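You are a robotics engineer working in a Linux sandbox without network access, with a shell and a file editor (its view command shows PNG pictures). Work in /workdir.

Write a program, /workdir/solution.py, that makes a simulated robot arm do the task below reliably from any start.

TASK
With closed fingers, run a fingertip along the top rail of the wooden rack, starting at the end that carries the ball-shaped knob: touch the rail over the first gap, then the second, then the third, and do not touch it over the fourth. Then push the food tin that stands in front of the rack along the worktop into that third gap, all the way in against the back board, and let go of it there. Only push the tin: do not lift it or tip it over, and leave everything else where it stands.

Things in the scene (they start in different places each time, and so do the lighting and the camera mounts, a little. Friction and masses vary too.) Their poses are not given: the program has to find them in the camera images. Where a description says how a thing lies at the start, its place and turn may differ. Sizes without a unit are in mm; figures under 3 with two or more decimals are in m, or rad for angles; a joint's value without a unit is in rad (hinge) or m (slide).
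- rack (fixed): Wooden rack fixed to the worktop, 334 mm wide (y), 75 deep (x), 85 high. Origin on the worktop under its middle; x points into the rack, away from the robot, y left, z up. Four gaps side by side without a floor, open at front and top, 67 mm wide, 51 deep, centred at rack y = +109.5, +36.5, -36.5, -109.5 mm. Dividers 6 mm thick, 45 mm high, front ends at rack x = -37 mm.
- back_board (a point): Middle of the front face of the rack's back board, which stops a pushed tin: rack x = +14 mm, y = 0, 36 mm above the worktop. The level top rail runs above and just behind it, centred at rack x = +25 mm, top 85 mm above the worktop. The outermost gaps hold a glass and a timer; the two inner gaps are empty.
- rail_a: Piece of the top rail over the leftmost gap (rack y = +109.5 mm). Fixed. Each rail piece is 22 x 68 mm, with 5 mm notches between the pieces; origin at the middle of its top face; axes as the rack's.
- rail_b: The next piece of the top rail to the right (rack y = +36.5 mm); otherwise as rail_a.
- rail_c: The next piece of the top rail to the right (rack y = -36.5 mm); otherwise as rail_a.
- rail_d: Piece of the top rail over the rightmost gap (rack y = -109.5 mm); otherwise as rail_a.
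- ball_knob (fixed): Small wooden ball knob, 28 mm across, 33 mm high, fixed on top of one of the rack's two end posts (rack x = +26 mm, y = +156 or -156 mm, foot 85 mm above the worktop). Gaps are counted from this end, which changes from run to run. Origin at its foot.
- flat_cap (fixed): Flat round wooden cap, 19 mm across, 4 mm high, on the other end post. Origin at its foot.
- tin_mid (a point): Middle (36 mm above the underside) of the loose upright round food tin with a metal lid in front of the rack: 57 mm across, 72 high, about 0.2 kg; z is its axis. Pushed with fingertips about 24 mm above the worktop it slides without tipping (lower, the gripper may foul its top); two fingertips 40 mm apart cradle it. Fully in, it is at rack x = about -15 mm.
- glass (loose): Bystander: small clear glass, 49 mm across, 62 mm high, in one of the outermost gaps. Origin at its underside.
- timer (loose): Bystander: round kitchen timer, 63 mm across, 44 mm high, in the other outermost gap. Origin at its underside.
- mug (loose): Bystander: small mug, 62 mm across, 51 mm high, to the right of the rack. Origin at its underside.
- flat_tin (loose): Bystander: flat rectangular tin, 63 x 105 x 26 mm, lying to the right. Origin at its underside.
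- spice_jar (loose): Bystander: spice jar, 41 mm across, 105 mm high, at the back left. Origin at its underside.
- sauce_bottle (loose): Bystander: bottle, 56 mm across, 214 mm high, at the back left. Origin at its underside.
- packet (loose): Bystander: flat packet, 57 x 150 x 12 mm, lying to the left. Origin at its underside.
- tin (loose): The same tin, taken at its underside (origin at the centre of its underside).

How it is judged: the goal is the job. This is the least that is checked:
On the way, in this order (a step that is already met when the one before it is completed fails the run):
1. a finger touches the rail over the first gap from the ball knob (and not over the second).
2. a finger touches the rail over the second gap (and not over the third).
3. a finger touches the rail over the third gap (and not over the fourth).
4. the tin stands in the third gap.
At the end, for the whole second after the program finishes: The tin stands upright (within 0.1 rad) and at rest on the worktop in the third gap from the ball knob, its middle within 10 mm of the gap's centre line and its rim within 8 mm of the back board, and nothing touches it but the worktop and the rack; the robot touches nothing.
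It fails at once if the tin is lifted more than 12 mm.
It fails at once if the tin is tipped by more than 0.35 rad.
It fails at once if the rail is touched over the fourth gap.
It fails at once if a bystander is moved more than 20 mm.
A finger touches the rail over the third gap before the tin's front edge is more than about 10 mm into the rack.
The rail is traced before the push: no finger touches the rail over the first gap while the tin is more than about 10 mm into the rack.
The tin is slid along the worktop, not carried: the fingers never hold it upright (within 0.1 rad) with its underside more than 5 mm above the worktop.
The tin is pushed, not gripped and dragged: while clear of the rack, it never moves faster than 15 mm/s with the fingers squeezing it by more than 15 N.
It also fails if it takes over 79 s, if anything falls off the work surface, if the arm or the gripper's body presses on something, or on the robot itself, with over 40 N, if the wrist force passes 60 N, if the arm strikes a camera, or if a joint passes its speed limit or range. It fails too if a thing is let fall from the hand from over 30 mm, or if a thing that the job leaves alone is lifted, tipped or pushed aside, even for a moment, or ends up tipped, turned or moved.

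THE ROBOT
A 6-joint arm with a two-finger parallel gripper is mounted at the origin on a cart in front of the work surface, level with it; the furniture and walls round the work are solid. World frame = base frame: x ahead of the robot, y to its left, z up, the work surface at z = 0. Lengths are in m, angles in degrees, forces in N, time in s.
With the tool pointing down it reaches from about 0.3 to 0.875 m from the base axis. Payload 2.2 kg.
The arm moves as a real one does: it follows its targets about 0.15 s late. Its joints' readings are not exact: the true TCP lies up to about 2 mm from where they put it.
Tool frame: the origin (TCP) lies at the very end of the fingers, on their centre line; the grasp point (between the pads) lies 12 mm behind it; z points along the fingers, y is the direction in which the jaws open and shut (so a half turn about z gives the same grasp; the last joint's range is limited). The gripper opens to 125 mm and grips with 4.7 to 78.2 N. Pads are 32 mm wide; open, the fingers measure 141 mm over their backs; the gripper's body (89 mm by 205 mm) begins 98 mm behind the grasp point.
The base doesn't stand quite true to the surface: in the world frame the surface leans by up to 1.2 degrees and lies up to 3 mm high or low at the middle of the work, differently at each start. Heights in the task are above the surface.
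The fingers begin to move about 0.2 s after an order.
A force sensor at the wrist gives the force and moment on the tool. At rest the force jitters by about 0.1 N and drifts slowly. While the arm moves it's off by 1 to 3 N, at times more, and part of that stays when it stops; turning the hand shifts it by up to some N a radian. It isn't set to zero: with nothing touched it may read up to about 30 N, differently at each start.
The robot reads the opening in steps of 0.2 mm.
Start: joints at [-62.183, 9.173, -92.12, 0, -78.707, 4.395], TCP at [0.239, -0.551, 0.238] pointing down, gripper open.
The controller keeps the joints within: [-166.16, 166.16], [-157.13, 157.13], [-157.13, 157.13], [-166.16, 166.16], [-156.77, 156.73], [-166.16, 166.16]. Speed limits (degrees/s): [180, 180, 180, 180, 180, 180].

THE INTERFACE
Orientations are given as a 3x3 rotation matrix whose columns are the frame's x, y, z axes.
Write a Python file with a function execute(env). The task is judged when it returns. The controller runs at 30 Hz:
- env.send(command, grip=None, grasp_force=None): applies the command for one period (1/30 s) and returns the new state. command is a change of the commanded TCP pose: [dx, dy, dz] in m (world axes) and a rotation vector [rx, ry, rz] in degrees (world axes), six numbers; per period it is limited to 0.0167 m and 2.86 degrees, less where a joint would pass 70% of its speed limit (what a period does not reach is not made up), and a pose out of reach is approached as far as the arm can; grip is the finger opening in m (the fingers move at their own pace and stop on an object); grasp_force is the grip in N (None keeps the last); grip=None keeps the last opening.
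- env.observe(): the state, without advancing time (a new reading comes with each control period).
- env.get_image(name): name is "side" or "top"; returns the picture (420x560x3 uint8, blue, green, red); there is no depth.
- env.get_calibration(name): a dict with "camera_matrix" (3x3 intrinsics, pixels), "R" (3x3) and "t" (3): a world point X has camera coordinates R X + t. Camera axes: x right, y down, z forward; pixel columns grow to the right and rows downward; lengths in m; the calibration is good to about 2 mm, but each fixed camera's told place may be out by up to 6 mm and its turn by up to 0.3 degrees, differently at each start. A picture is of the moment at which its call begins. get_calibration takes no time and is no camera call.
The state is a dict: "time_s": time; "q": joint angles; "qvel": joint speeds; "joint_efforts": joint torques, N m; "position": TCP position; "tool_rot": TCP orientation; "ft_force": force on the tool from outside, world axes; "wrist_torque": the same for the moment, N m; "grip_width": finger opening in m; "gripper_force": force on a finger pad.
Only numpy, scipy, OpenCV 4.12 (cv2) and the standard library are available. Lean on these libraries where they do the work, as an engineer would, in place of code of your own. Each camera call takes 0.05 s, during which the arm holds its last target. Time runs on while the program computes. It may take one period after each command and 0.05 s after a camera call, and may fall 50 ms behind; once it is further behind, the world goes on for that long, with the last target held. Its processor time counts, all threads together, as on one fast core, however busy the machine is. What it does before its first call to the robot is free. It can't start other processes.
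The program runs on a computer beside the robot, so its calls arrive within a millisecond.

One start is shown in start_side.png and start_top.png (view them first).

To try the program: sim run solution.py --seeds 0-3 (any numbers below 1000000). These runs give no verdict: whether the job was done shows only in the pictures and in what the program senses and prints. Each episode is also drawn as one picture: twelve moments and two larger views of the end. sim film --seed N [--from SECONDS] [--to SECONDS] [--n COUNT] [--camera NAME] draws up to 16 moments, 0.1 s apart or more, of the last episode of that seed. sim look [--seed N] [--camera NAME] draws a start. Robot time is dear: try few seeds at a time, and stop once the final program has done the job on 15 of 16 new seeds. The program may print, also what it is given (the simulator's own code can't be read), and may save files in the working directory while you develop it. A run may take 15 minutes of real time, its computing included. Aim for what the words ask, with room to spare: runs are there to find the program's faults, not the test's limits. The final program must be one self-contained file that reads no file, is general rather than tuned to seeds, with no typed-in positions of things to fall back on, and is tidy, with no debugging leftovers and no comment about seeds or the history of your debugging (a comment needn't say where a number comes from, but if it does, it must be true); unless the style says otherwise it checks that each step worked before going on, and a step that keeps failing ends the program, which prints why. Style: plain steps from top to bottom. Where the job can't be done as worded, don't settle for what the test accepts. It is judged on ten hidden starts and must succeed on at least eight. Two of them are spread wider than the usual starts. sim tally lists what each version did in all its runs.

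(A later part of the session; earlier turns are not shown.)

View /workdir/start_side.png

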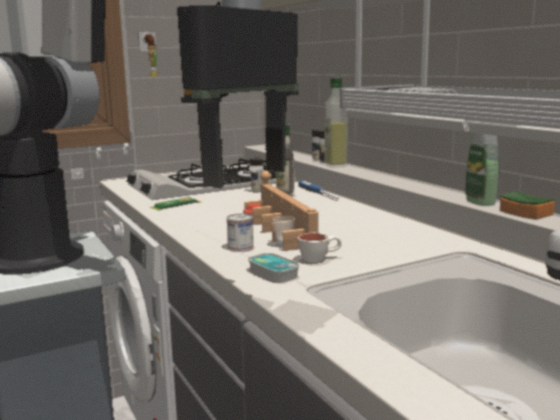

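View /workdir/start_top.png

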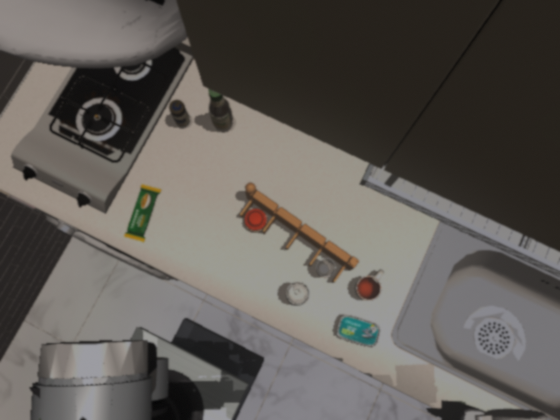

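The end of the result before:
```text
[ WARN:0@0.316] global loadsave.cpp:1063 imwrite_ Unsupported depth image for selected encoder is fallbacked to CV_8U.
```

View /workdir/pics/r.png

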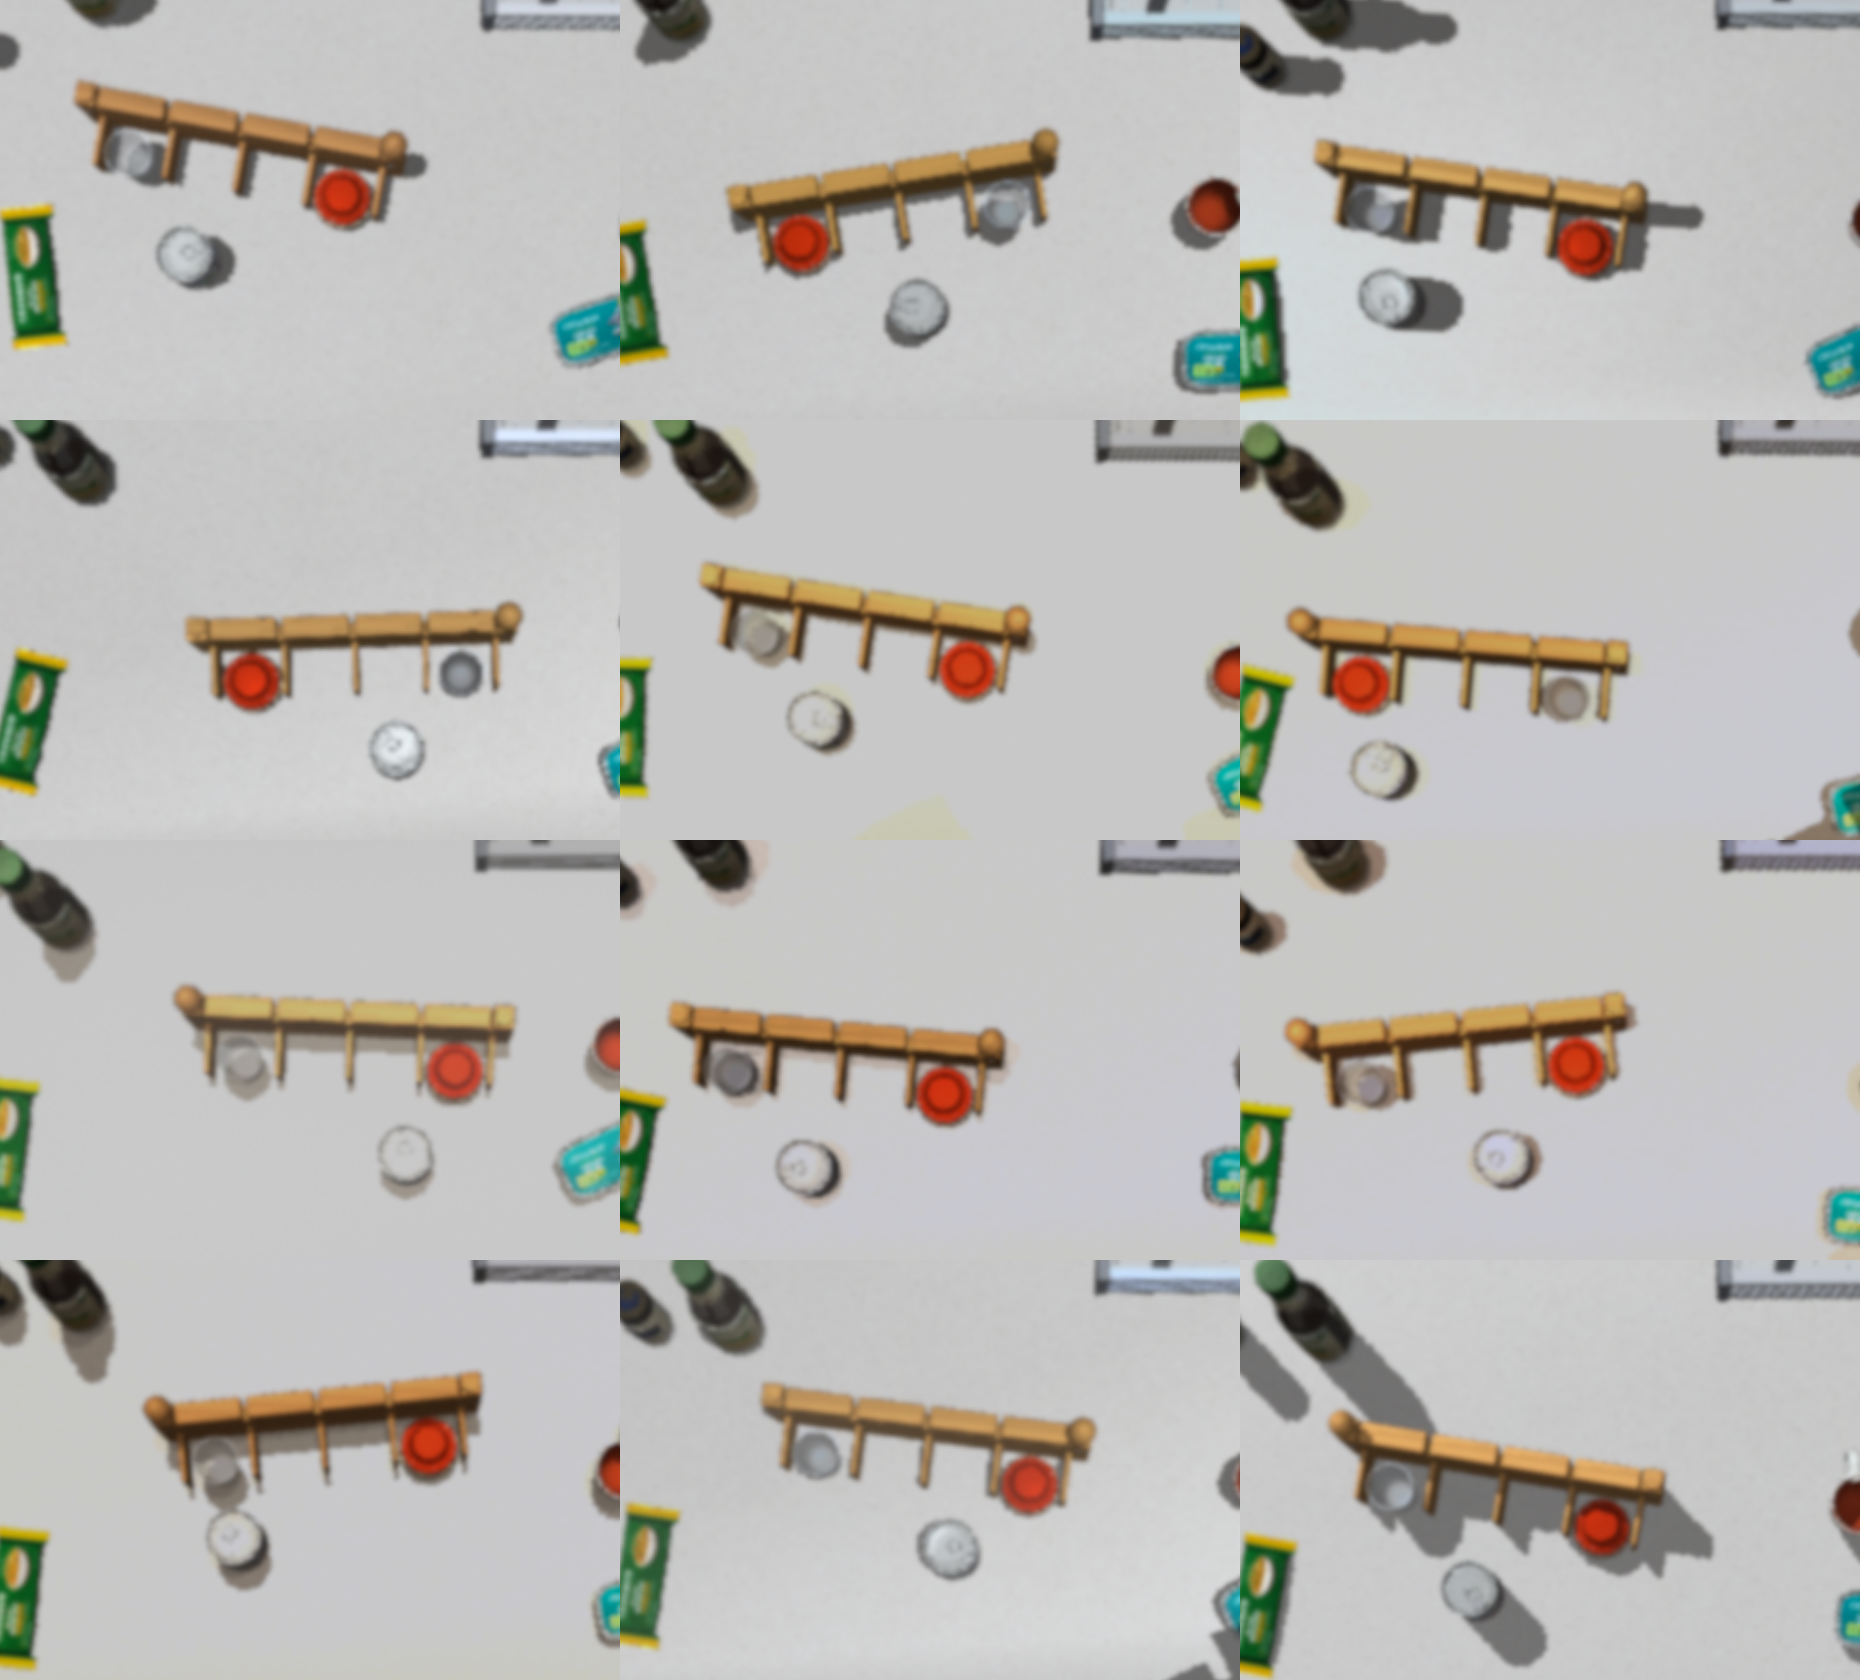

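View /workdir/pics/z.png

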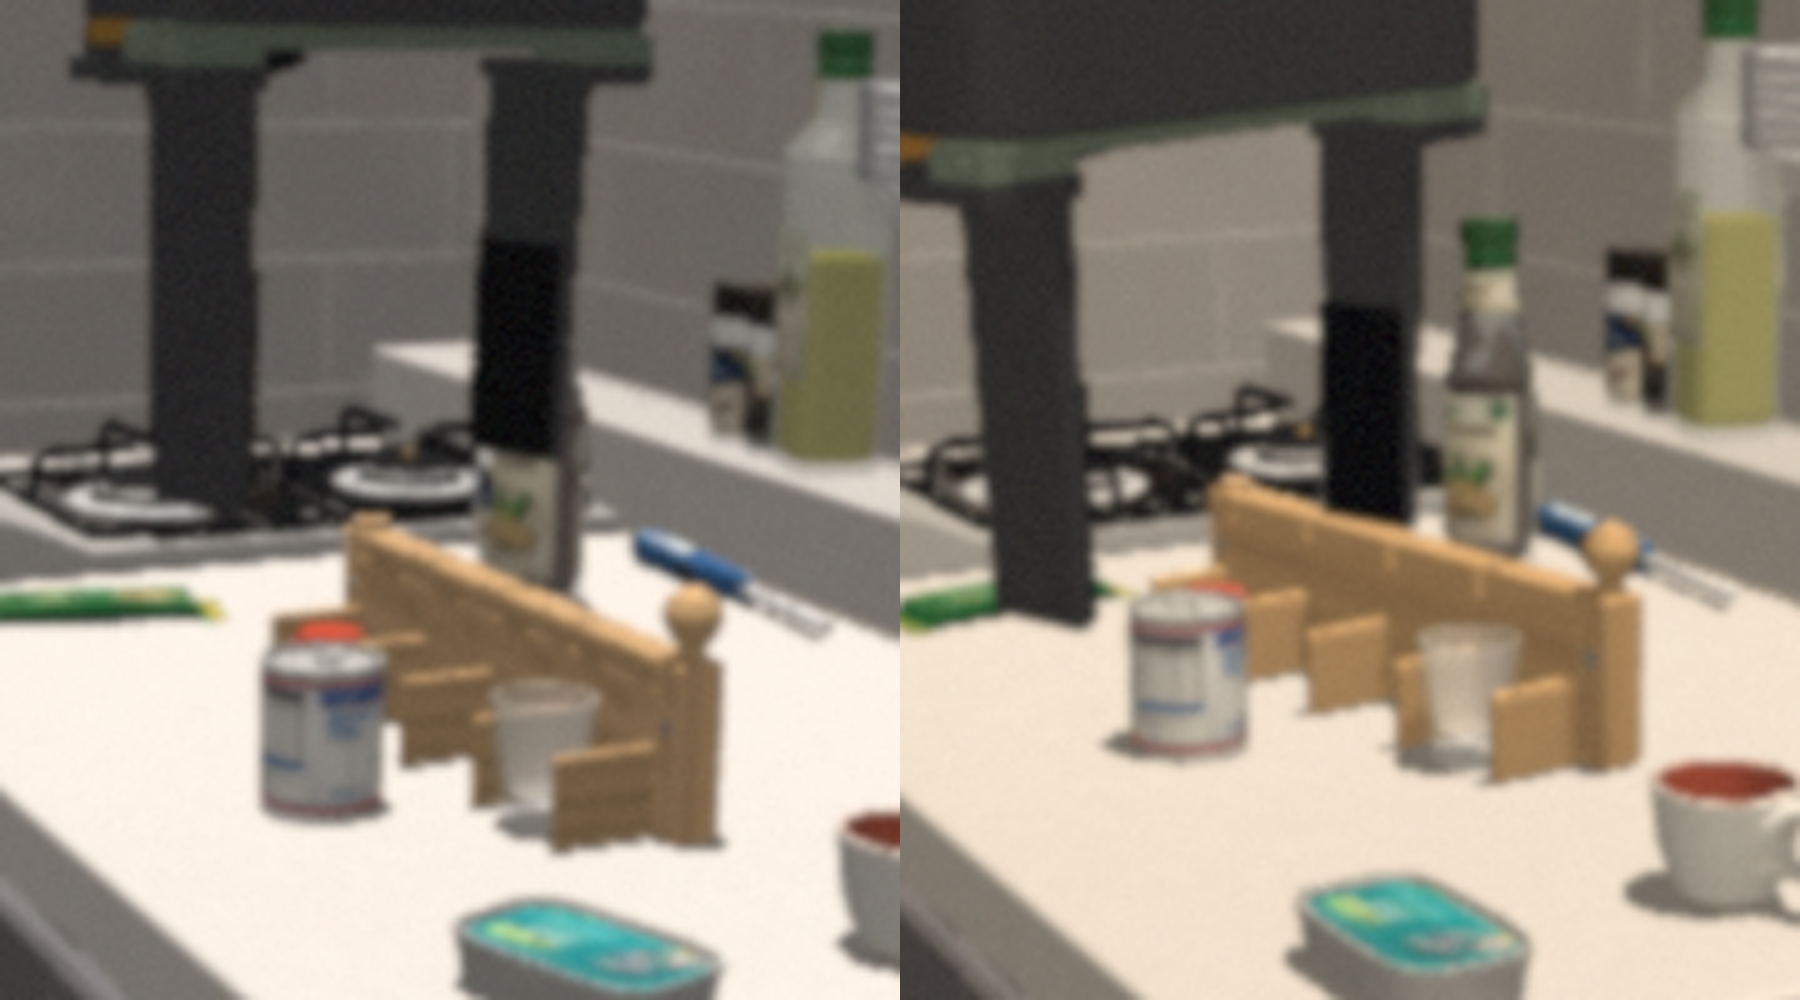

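```bash
cd /workdir; cat > vis.py <<'E'
import cv2
import numpy as np
from scipy.spatial.transform import Rotation

# Rack and tin, in metres; rack coordinates unless said otherwise.
RAIL_X, RAIL_Z = 0.025, 0.085
GAP_PITCH = 0.073
BOARD_X, FRONT_X = 0.014, -0.037
TIN_RADIUS, TIN_HEIGHT = 0.0285, 0.072


class StepFailed(Exception):
    """A step could not be done; the message says why."""


class Frame:
    """A frame on the worktop: an origin (x, y) and a turn about z in radians."""

    def __init__(self, origin, yaw):
        self.origin = np.array([origin[0], origin[1], 0.0])
        self.yaw = yaw
        self.axes = Rotation.from_euler("z", yaw).as_matrix()

    def to_world(self, points):
        return np.asarray(points) @ self.axes.T + self.origin

    def from_world(self, points):
        return (np.asarray(points) - self.origin) @ self.axes


class TopView:
    """A picture from the top camera, with its calibration."""

    def __init__(self, env):
        self.image = np.mean([env.get_image("top") for _ in range(2)], axis=0, dtype=np.float32)
        calibration = env.get_calibration("top")
        self.K, self.R, self.t = (np.asarray(calibration[k]) for k in ("camera_matrix", "R", "t"))
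        self.eye = -self.R.T @ self.t

    def plan(self, frame, xs, ys, z):
        """Resample on a level grid (rows: xs, columns: ys), scaled so that the worktop is 1."""
        grid = np.stack(np.broadcast_arrays(xs[:, None], ys[None, :], z), axis=-1)
        rays = (frame.to_world(grid) @ self.R.T + self.t) @ self.K.T
        pixels = (rays[..., :2] / rays[..., 2:]).astype(np.float32)
        plan = cv2.remap(self.image, pixels, None, cv2.INTER_CUBIC, borderMode=cv2.BORDER_REPLICATE)
        return plan / np.percentile(plan[::3, ::3], 70, axis=(0, 1)).astype(np.float32)


def woodness(plan):
    """High on the rack's wood; about zero on grey things and on the red timer."""
    blue, green, red = cv2.split(plan)
    return np.clip(np.minimum(green - blue - 0.19 * (red - green), red - blue), 0, 0.5)


def draw_rack(eye, knob_side, xs, ys):
    """Woodness expected on a grid at rail height, for a camera at `eye` (rack coordinates)."""
    fine = 4
    step = xs[1] - xs[0]
    canvas = np.zeros((len(xs) * fine, len(ys) * fine), np.float32)

    def fill(points, shade):
        points = np.array(points)
        seen = eye + (points - eye) * (RAIL_Z - eye[2]) / (points[:, 2:] - eye[2])
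        cells = ((seen[:, [1, 0]] - [ys[0], xs[0]]) / step + 0.5) * fine - 0.5
        cv2.fillConvexPoly(canvas, cv2.convexHull(np.round(cells).astype(np.int32)), shade)

    dividers = [(FRONT_X, BOARD_X, k * GAP_PITCH, 0.003, 0.045) for k in range(-2, 3)]
    pieces = [(BOARD_X, 0.036, (k - 1.5) * GAP_PITCH, 0.034, RAIL_Z) for k in range(4)]
    posts = [(0.015, 0.037, y, 0.011, RAIL_Z) for y in (-0.156, 0.156)]
    board = [(BOARD_X, 0.030, 0.0, 0.150, 0.072)]
    for boxes, top_shade in ((dividers, 1.0), (board, 0.45), (pieces + posts, 1.0)):
        for sides, shade in ((True, 0.45), (False, top_shade)):
            for x0, x1, y, half, top in boxes:
                heights = (0.0, top) if sides else (top,)
                fill([(x, y + d, z) for x in (x0, x1) for d in (-half, half) for z in heights], shade)
    if knob_side:
        turn = np.linspace(0, 2 * np.pi, 32)
        fill([(0.026 + 0.014 * np.cos(a), knob_side * 0.156 + 0.014 * np.sin(a), 0.104) for a in turn], 0.9)
    plan = cv2.resize(canvas, (len(ys), len(xs)), interpolation=cv2.INTER_AREA)
    return cv2.GaussianBlur(plan, (0, 0), 0.002 / step)


def find_rack(view):
    """Return the rack's frame and the sign of the rack y at which the ball knob stands."""
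    step = 0.004
    xs, ys = np.arange(-0.06, 0.06, step), np.arange(-0.2, 0.2, step)
    area_x, area_y = np.arange(-0.35, 0.35, step), np.arange(-0.55, 0.55, step)
    comb = draw_rack(np.array([0.0, 0.0, view.eye[2]]), 0, xs, ys)
    matches = []
    for yaw in np.radians(np.arange(-48, 49, 3)):
        area = Frame((0.58, 0.0), yaw)
        scores = cv2.matchTemplate(woodness(view.plan(area, area_x, area_y, RAIL_Z)), comb, cv2.TM_CCOEFF)
        _, score, _, (column, row) = cv2.minMaxLoc(scores)
        matches.append((score, Frame(area.to_world([area_x[row] - xs[0], area_y[column] - ys[0], 0]), yaw)))
    rough = max(matches, key=lambda match: match[0])[1]

    step = 0.001
    xs, ys = np.arange(-0.06, 0.06, step), np.arange(-0.195, 0.195, step)
    fits = []
    for knob_side in (1, -1):
        rack = rough
        for _ in range(2):
            model = draw_rack(rack.from_world(view.eye), knob_side, xs, ys)
            seen = woodness(view.plan(rack, xs, ys, RAIL_Z))
            score, warp = cv2.findTransformECC(model, seen, np.eye(2, 3, dtype=np.float32), cv2.MOTION_EUCLIDEAN,(3,30,1e-5))
            y, x = warp @ [-ys[0] / step, -xs[0] / step, 1] * step + [ys[0], xs[0]]
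            rack = Frame(rack.to_world([x, y, 0]), rack.yaw - np.arcsin(float(warp[1, 0])))
        fits.append((score, rack, knob_side,model,seen))
    fits.sort(key=lambda fit: -fit[0])
    return fits


def find_tin(view, rack, x_range, y_range):
    """Rack (x, y) of the tin: a pale disc with a darker rim all the way round."""
    step, border = 0.001, 36
    xs, ys = (np.arange(low - border * step, high + border * step, step) for low, high in (x_range, y_range))
    plan = view.plan(rack, xs, ys, TIN_HEIGHT)
    pale = plan.min(axis=2)
    size = (len(ys) - 2 * border, len(xs) - 2 * border)

    def shifted(radius, angle):
        centre = ((len(ys) - 1) / 2 + radius * np.sin(angle), (len(xs) - 1) / 2 + radius * np.cos(angle))
        return cv2.getRectSubPix(pale, size, centre)

    votes=[]
    for angle in np.linspace(0, 2 * np.pi, 36, endpoint=False):
        lid, rim, out = shifted(22.5, angle), shifted(27.5, angle), shifted(32.5,angle)
        votes.append((np.tanh((lid - rim) / 0.2)+0.5*np.tanh(np.maximum(out-rim,0)/.2)) * (shifted(16,angle) > 0.4))
    scores=np.mean(votes,axis=0)
    _, score, _, (column, row) = cv2.minMaxLoc(scores)
    s2=scores.copy(); cv2.circle(s2,(column,row),12,0,-1)
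    return np.array([xs[row + border], ys[column + border]]),score,s2.max()
E
cat > tv.py <<'E'
from vis import *
import pickle,time
class Env:
    def __init__(s,d): s.d=d;s.i=0
    def get_image(s,n): s.i+=1;return s.d[n][s.i%4]
    def get_calibration(s,n): return s.d[n+'_c']
T=[]
for i in range(12):
    d=pickle.load(open(f'data/s{i}.pkl','rb'));v=TopView(Env(d));t=time.process_time()
    f=find_rack(v);t1=time.process_time();r=f[0][1];tin,s,s2=find_tin(v,r,(-.25,0),(-.22,.22))
    print(i,r.origin.round(4),np.degrees(r.yaw).round(1),f[0][2],round(f[0][0],3),round(f[1][0],3),(f[1][1].origin-r.origin).round(4),tin.round(3),round(s,2),round(s2,2),round(t1-t,2),round(time.process_time()-t1,2))
    xs,ys=np.arange(-.18,.06,.001),np.arange(-.195,.195,.001)
    p=np.clip(v.plan(r,xs,ys,.072)*200,0,255).astype(np.uint8)
    cv2.circle(p,(round((tin[1]+.195)*1000),round((tin[0]+.18)*1000)),33,(0,255,0))
    T.append(np.vstack([p]+[cv2.cvtColor(np.clip(a,0,255).astype(np.uint8),8) for a in(f[0][3]*200,f[0][4]*500)]))
cv2.imwrite('pics/r.png',np.vstack([np.hstack(T[r*4:r*4+4]) for r in range(3)]))
d=pickle.load(open('data/s0.pkl','rb'))
P=[d[n]['camera_matrix']@np.c_[d[n]['R'],d[n]['t']] for n in('top_c','side_c')]
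for a,b in(((369,181),(339,97)),((369,181),(339,118))):
    X=cv2.triangulatePoints(P[0],P[1],np.array(a,float),np.array(b,float));print((X/X[3]).ravel())
E
python3 tv.py; sim look --camera foo
```

View /workdir/pics/r.png

```text
0 [0.6032 0.0459 0.    ] -10.4 -1 0.976 0.962 [ 0.     -0.0002  0.    ] [-0.115  0.03 ] 0.83 0.64 0.32 0.04
1 [0.5529 0.005  0.    ] 9.2 -1 0.978 0.967 [ 0.0001 -0.0002  0.    ] [-0.114 -0.003] 0.9 0.53 0.14 0.03
2 [0.5489 0.045  0.    ] -8.7 -1 0.961 0.95 [ 0.0001 -0.0002  0.    ] [-0.107  0.074] 0.81 0.68 0.14 0.03
3 [ 0.5204 -0.072   0.    ] 1.8 -1 0.973 0.963 [ 0.0001 -0.0002  0.    ] [-0.1   -0.041] 0.7 0.56 0.2 0.03
4 [0.5465 0.0401 0.    ] -8.9 -1 0.958 0.945 [ 0.     -0.0001  0.    ] [-0.1   0.03] 0.87 0.63 0.15 0.03
5 [0.5055 0.061  0.    ] -4.8 1 0.867 0.857 [0.     0.0003 0.    ] [-0.111  0.071] 0.93 0.6 0.17 0.03
6 [ 0.5545 -0.0663  0.    ] -2.4 1 0.944 0.936 [-0.      0.0003  0.    ] [-0.117 -0.064] 0.8 0.53 0.14 0.03
7 [0.5348 0.0673 0.    ] -6.3 -1 0.943 0.928 [ 0.0002 -0.0003  0.    ] [-0.114  0.016] 0.94 0.58 0.17 0.03
8 [0.5444 0.0584 0.    ] 5.9 1 0.907 0.894 [-0.      0.0004  0.    ] [-0.115 -0.029] 1.0 0.61 0.19 0.03
9 [ 0.5857 -0.038   0.    ] 5.6 1 0.945 0.932 [0.     0.0002 0.    ] [-0.106  0.094] 0.86 0.6 0.15 0.03
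10 [ 0.5694 -0.0228  0.    ] -7.5 -1 0.979 0.966 [ 0.     -0.0002  0.    ] [-0.103 -0.04 ] 0.85 0.54 0.15 0.03
11 [0.5305 0.0248 0.    ] -9.8 1 0.941 0.934 [0.0001 0.0004 0.    ] [-0.113  0.007] 0.78 0.78 0.15 0.03
[ 0.65589701 -0.19402566  0.32839933  1.        ]
[ 0.66377926 -0.19269483  0.28303833  1.        ]
refused: cameras: side, top
```

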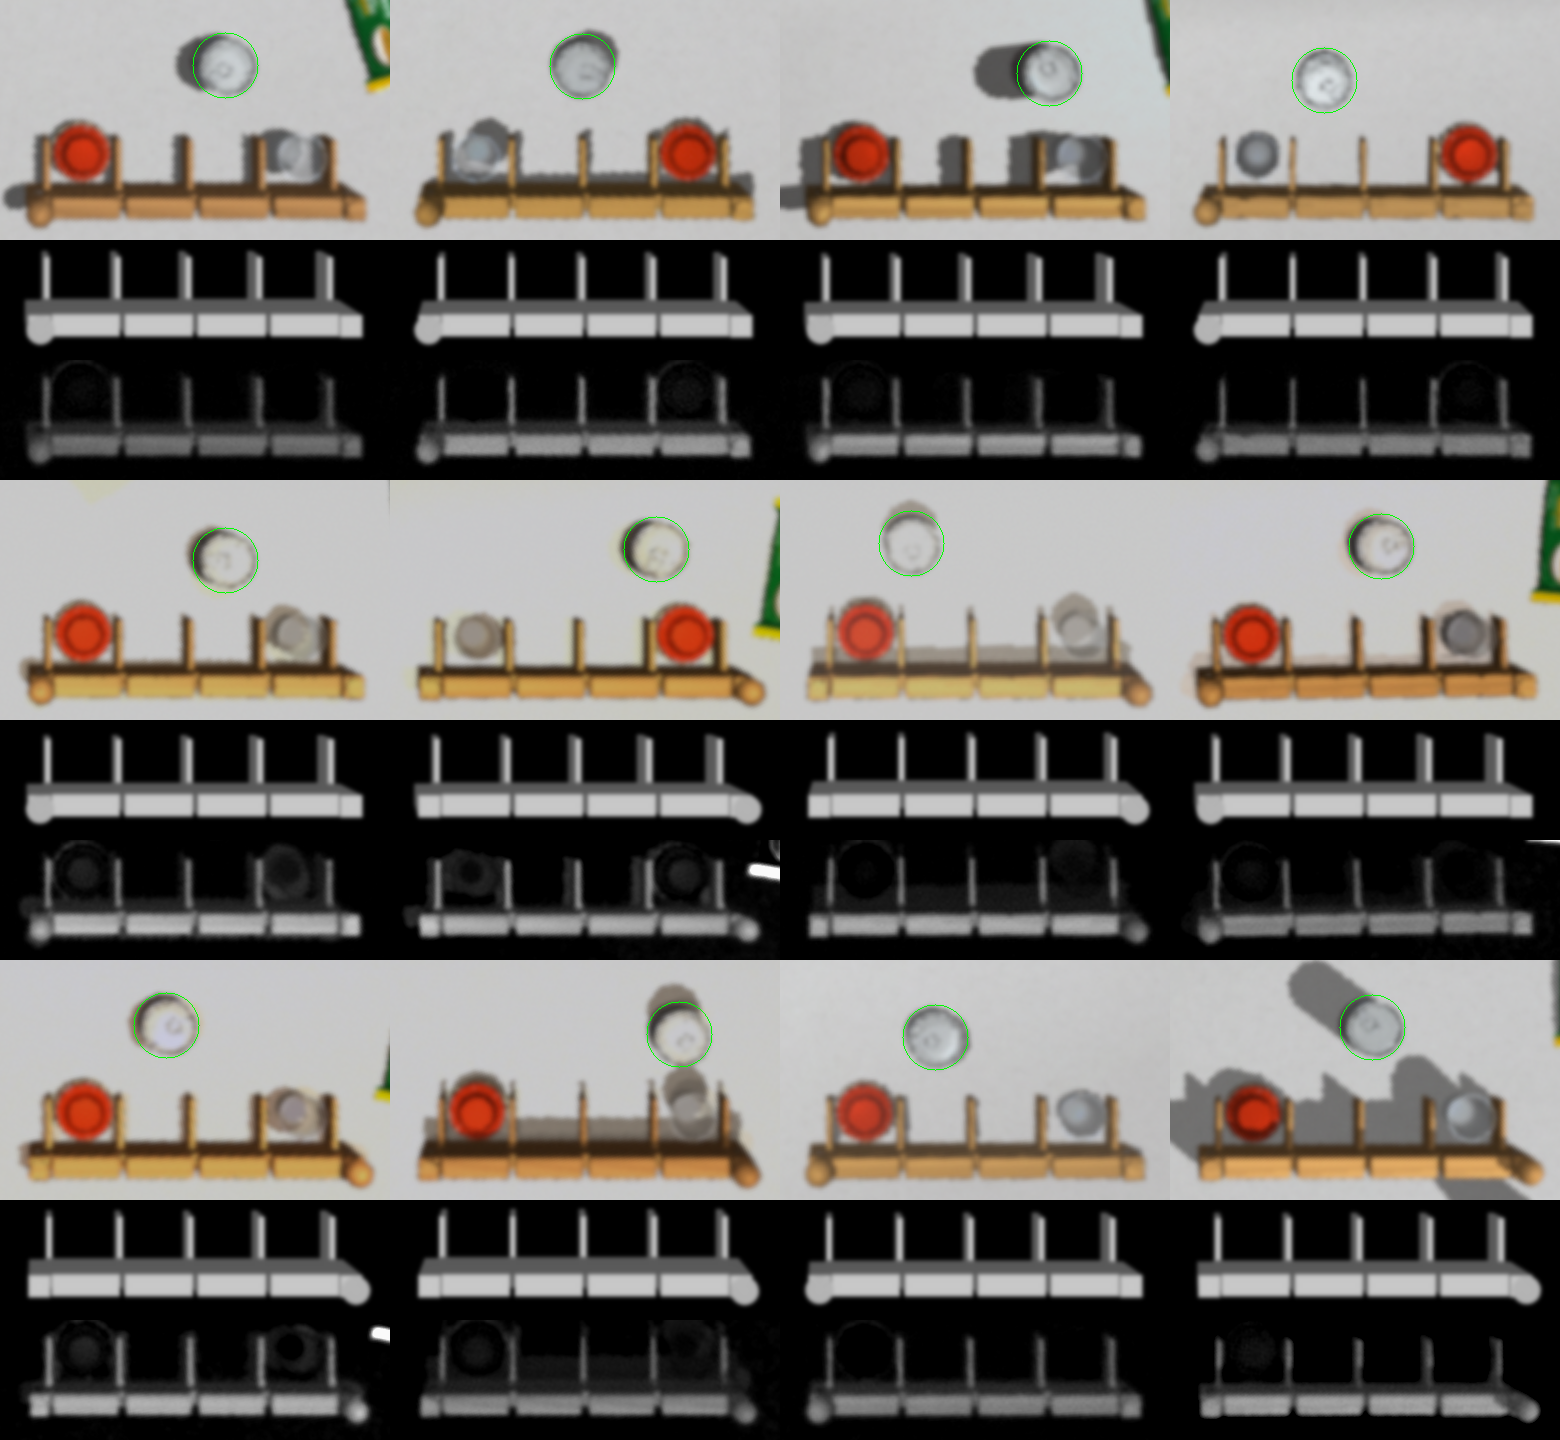

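```bash
cd /workdir; cat > arm.py <<'E'


def hand_rotation(heading, lean):
    """Fingers down with the pads along `heading` (radians), tips swung forward by `lean` degrees."""
    return Rotation.from_euler("ZYX", [heading, -np.radians(lean), np.pi])


class Arm:
    """Keeps track of the commanded pose and moves it smoothly."""

    def __init__(self, env):
        self.env = env
        self.state = env.observe()
        self.adopt_pose()

    def adopt_pose(self):
        self.position = np.array(self.state["position"])
        self.rotation = Rotation.from_matrix(self.state["tool_rot"])

    def command(self, position, rotation=None):
        rotation = self.rotation if rotation is None else rotation
        turn = (rotation * self.rotation.inv()).as_rotvec(degrees=True)
        self.state = self.env.send(np.concatenate([position - self.position, turn]))
        self.position, self.rotation = np.array(position), rotation
        LOG.append(np.r_[self.state['time_s'],self.position,self.state['position'],self.state['ft_force'],self.state['q']])

    def wait(self, seconds):
        F=[]
        for _ in range(round(seconds * 30)):
            self.command(self.position);F.append(self.state['ft_force'])
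        return np.mean(F,0)

    def move(self, position, rotation=None, speed=0.2):
        rotation = self.rotation if rotation is None else rotation
        start, start_rotation = self.position, self.rotation
        turn = (rotation * start_rotation.inv()).as_rotvec(degrees=True)
        seconds = max(np.linalg.norm(position - start) / speed, np.linalg.norm(turn) / 50, 0.3)
        for phase in np.linspace(0, np.pi, int(seconds * 30) + 2)[1:]:
            share = (1 - np.cos(phase)) / 2
            self.command(start + share * (position - start), Rotation.from_rotvec(share * turn, degrees=True) * start_rotation)
E
cat vis.py arm.py > e1.py; cat >> e1.py <<'E'
import pickle
LOG=[]
def execute(env):
    v=TopView(env);f=find_rack(v);rack,side=f[0][1:3];tin=find_tin(v,rack,(-.25,-.06),(-.2,.2))[0]
    arm=Arm(env);env.send(np.zeros(6),grip=0.0,grasp_force=10)
    shots=[(v.image,None,arm.state)]
    def shot():
        arm.wait(.6);shots.append((env.get_image('top'),env.get_image('side'),arm.state))
        print(arm.state['time_s'],(arm.state['position']-arm.position).round(4),(Rotation.from_matrix(arm.state['tool_rot'])*arm.rotation.inv()).as_rotvec(degrees=True).round(2),arm.state['q'].round(0),arm.state['grip_width'])
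    y=tin[1]-np.sign(tin[1])*.1
    arm.move(rack.to_world([-.11,y,.2]),hand_rotation(rack.yaw,25))
    arm.move(rack.to_world([-.11,y,.11]),hand_rotation(rack.yaw,40));shot()
    arm.move(rack.to_world([-.11,y,.11]),hand_rotation(rack.yaw,30));shot()
    arm.move(rack.to_world([-.11,y,.14]),hand_rotation(rack.yaw,20))
    arm.move(rack.to_world([.037,side*.105,.14]))
    arm.move(rack.to_world([.037,side*.105,.103]));shot()
    F0=arm.wait(.2)
    for i in range(120):
        arm.command(arm.position-[0,0,.008/30])
        if arm.state['ft_force'][2]-F0[2]>3:break
    shot()
    for i in range(20): arm.command(arm.position+[0,0,.003/30])
    arm.move(arm.position+[0,0,.03]);shot()
    pickle.dump((shots,np.array(LOG),v.K,v.R,v.t),open('/workdir/data/e1.pkl','wb'))
E
sim run e1.py --seeds 1; cat > p1.py <<'E'
import pickle,cv2,numpy as np
np.set_printoptions(suppress=True,linewidth=150)
S,L,K,R,t=pickle.load(open('data/e1.pkl','rb'))
for r in L[-135:-20:2]: print(r[0].round(2),(r[[3,6]]*1000).round(2),(r[7:10]-L[-130,7:10]).round(1))
T=[]
for top,side,s in S[1:3]+S[4:5]:
    q=K@(R@s['position']+t);q=q[:2]/q[2]
    z=cv2.resize(cv2.getRectSubPix(top,(70,70),tuple(q)),None,fx=8,fy=8,interpolation=cv2.INTER_CUBIC);cv2.circle(z,(280,280),3,(0,255,0))
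    T.append(np.vstack([top,side,z]))
cv2.imwrite('pics/r.png',np.hstack(T))
E
python3 p1.py; python3 -c "import matplotlib"
```

View /workdir/pics/r.png

```text
seed 1: ran (16.43 s, 0.27 s of it while the program computed)
  peaks (forces smoothed over 0.04 s; joint_speed as a share of its limit): {'wrist_N': 4.36, 'joint_speed': 0.38}
  printed:
    4.7667 [ 0.0335 -0.0055  0.0271] [0.26 1.35 0.45] [  20.  -48. -157.  -12.  -33.   19.] 0.000394
    5.8 [ 0.0333 -0.0058  0.0266] [0.31 1.36 0.36] [  18.  -36. -146.   -6.  -41.   12.] 0.000394
    8.4333 [ 0.0335 -0.0058  0.0268] [0.35 1.39 0.25] [  -8.    6. -110.    8.  -47.  -23.] 0.000394
    13.3333 [ 0.0333 -0.006   0.0266] [0.35 1.41 0.24] [  -9.    8. -111.    9.  -44.  -23.] 0.000394
    15.0333 [ 0.0333 -0.006   0.0266] [0.36 1.41 0.22] [  -9.    6. -110.    8.  -47.  -23.] 0.000394
seed 1 drawn, picture: /workdir/pics/film_13_1.png
1 run
10.47 [ 89.13 116.76] [-0.1 -0.1  0.3]
10.53 [ 88.6  116.22] [-0.  -0.1  0.1]
10.6 [ 88.07 115.68] [ 0.2 -0.   0.3]
10.67 [ 87.53 115.1 ] [-0.3  0.1  0.4]
10.73 [ 87.   114.59] [-0.2 -0.1  0.2]
10.8 [ 86.47 114.07] [-0.4  0.2  0.2]
10.87 [ 85.93 113.54] [-0.5  0.1  0.3]
10.93 [ 85.4 113. ] [-0.1  0.   0.5]
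11.0 [ 84.87 112.47] [-0.2 -0.3  0.4]
11.07 [ 84.33 111.95] [-0.4  0.1  0.5]
11.13 [ 83.8  111.41] [-0.2  0.2  0.3]
11.2 [ 83.27 110.88] [-0.1  0.1  0.5]
11.27 [ 82.73 110.36] [-0.1 -0.1  0.2]
11.33 [ 82.2  109.78] [-0.2  0.3  0.3]
11.4 [ 81.67 109.27] [ 0.1 -0.1  0.1]
11.47 [ 81.13 108.72] [ 0.2 -0.1  0.1]
11.53 [ 80.6  108.19] [-0.1 -0.4  0.4]
11.6 [ 80.07 107.67] [-0.4  0.1  0.3]
11.67 [ 79.53 107.14] [-0.4 -0.4  0.1]
11.73 [ 79.   106.59] [-0.1 -0.2  0.1]
11.8 [ 78.47 106.06] [-0.2  0.1  0.3]
11.87 [ 77.93 105.5 ] [-0.4 -0.   0.5]
11.93 [ 77.4  104.99] [-0.  -0.2  0.5]
12.0 [ 76.87 104.47] [ 0.2 -0.5  0.1]
12.07 [ 76.33 103.94] [-0.  -0.2  0.2]
12.13 [ 75.8  103.41] [-0.2 -0.1  0.1]
12.2 [ 75.27 102.87] [-0.2  0.2  0.3]
12.27 [ 74.73 102.35] [-0.1  0.2  0. ]
12.33 [ 74.2  101.82] [ 0.  -0.3  0.4]
12.4 [ 73.67 101.26] [-0.1 -0.3  0.6]
12.47 [ 73.13 100.74] [-0.3  0.1  0.7]
12.53 [ 72.6  100.21] [-0.4 -0.1  0.6]
12.6 [72.07 99.68] [-0.3  0.1  0.7]
12.67 [71.53 99.12] [-0.2  0.1  0.7]
12.73 [71.   98.61] [-0.4 -0.2  0.8]
12.8 [71.   98.07] [-0.1  0.   0.5]
12.87 [71.   97.66] [-0.2 -0.   0.2]
12.93 [71.   97.49] [-0.2  0.2  0.3]
13.0 [71.   97.54] [-0.1 -0.2  0.5]
13.07 [71.   97.55] [-0.1 -0.1  0.5]
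13.13 [71.  97.5] [-0.3 -0.1  0.6]
13.2 [71.   97.56] [-0.3 -0.2  0.4]
13.27 [71.   97.55] [-0.1  0.2  0.3]
13.33 [71.   97.55] [-0.3  0.1  0.4]
13.5 [71.2  97.54] [-0.3 -0.   0.4]
13.57 [71.4  97.54] [-0.2 -0.   0.4]
13.63 [71.6  97.56] [-0.3 -0.2  0.3]
13.7 [71.8  97.54] [-0.3  0.   0.3]
13.77 [72.   97.52] [-0.1  0.1  0.4]
13.83 [72.2  97.55] [-0.1 -0.1  0.4]
13.9 [72.4  97.57] [-0.1  0.1  0.3]
13.97 [72.6  97.76] [-0.4  0.   0.2]
14.03 [72.8  98.02] [-0.1  0.1  0.3]
14.1 [73.   98.28] [-0.4  0.2  0.5]
14.17 [75.86 98.51] [ 0.2 -0.1  0.7]
14.23 [83.36 98.99] [-0.2 -0.3  0.2]
14.3 [ 92.64 101.74] [-0.6  0.1 -1.4]
14.37 [100.14 108.95] [-0.9 -0.2 -0.3]
Traceback (most recent call last):
  File "<string>", line 1, in <module>
    import matplotlib
ModuleNotFoundError: No module named 'matplotlib'
```

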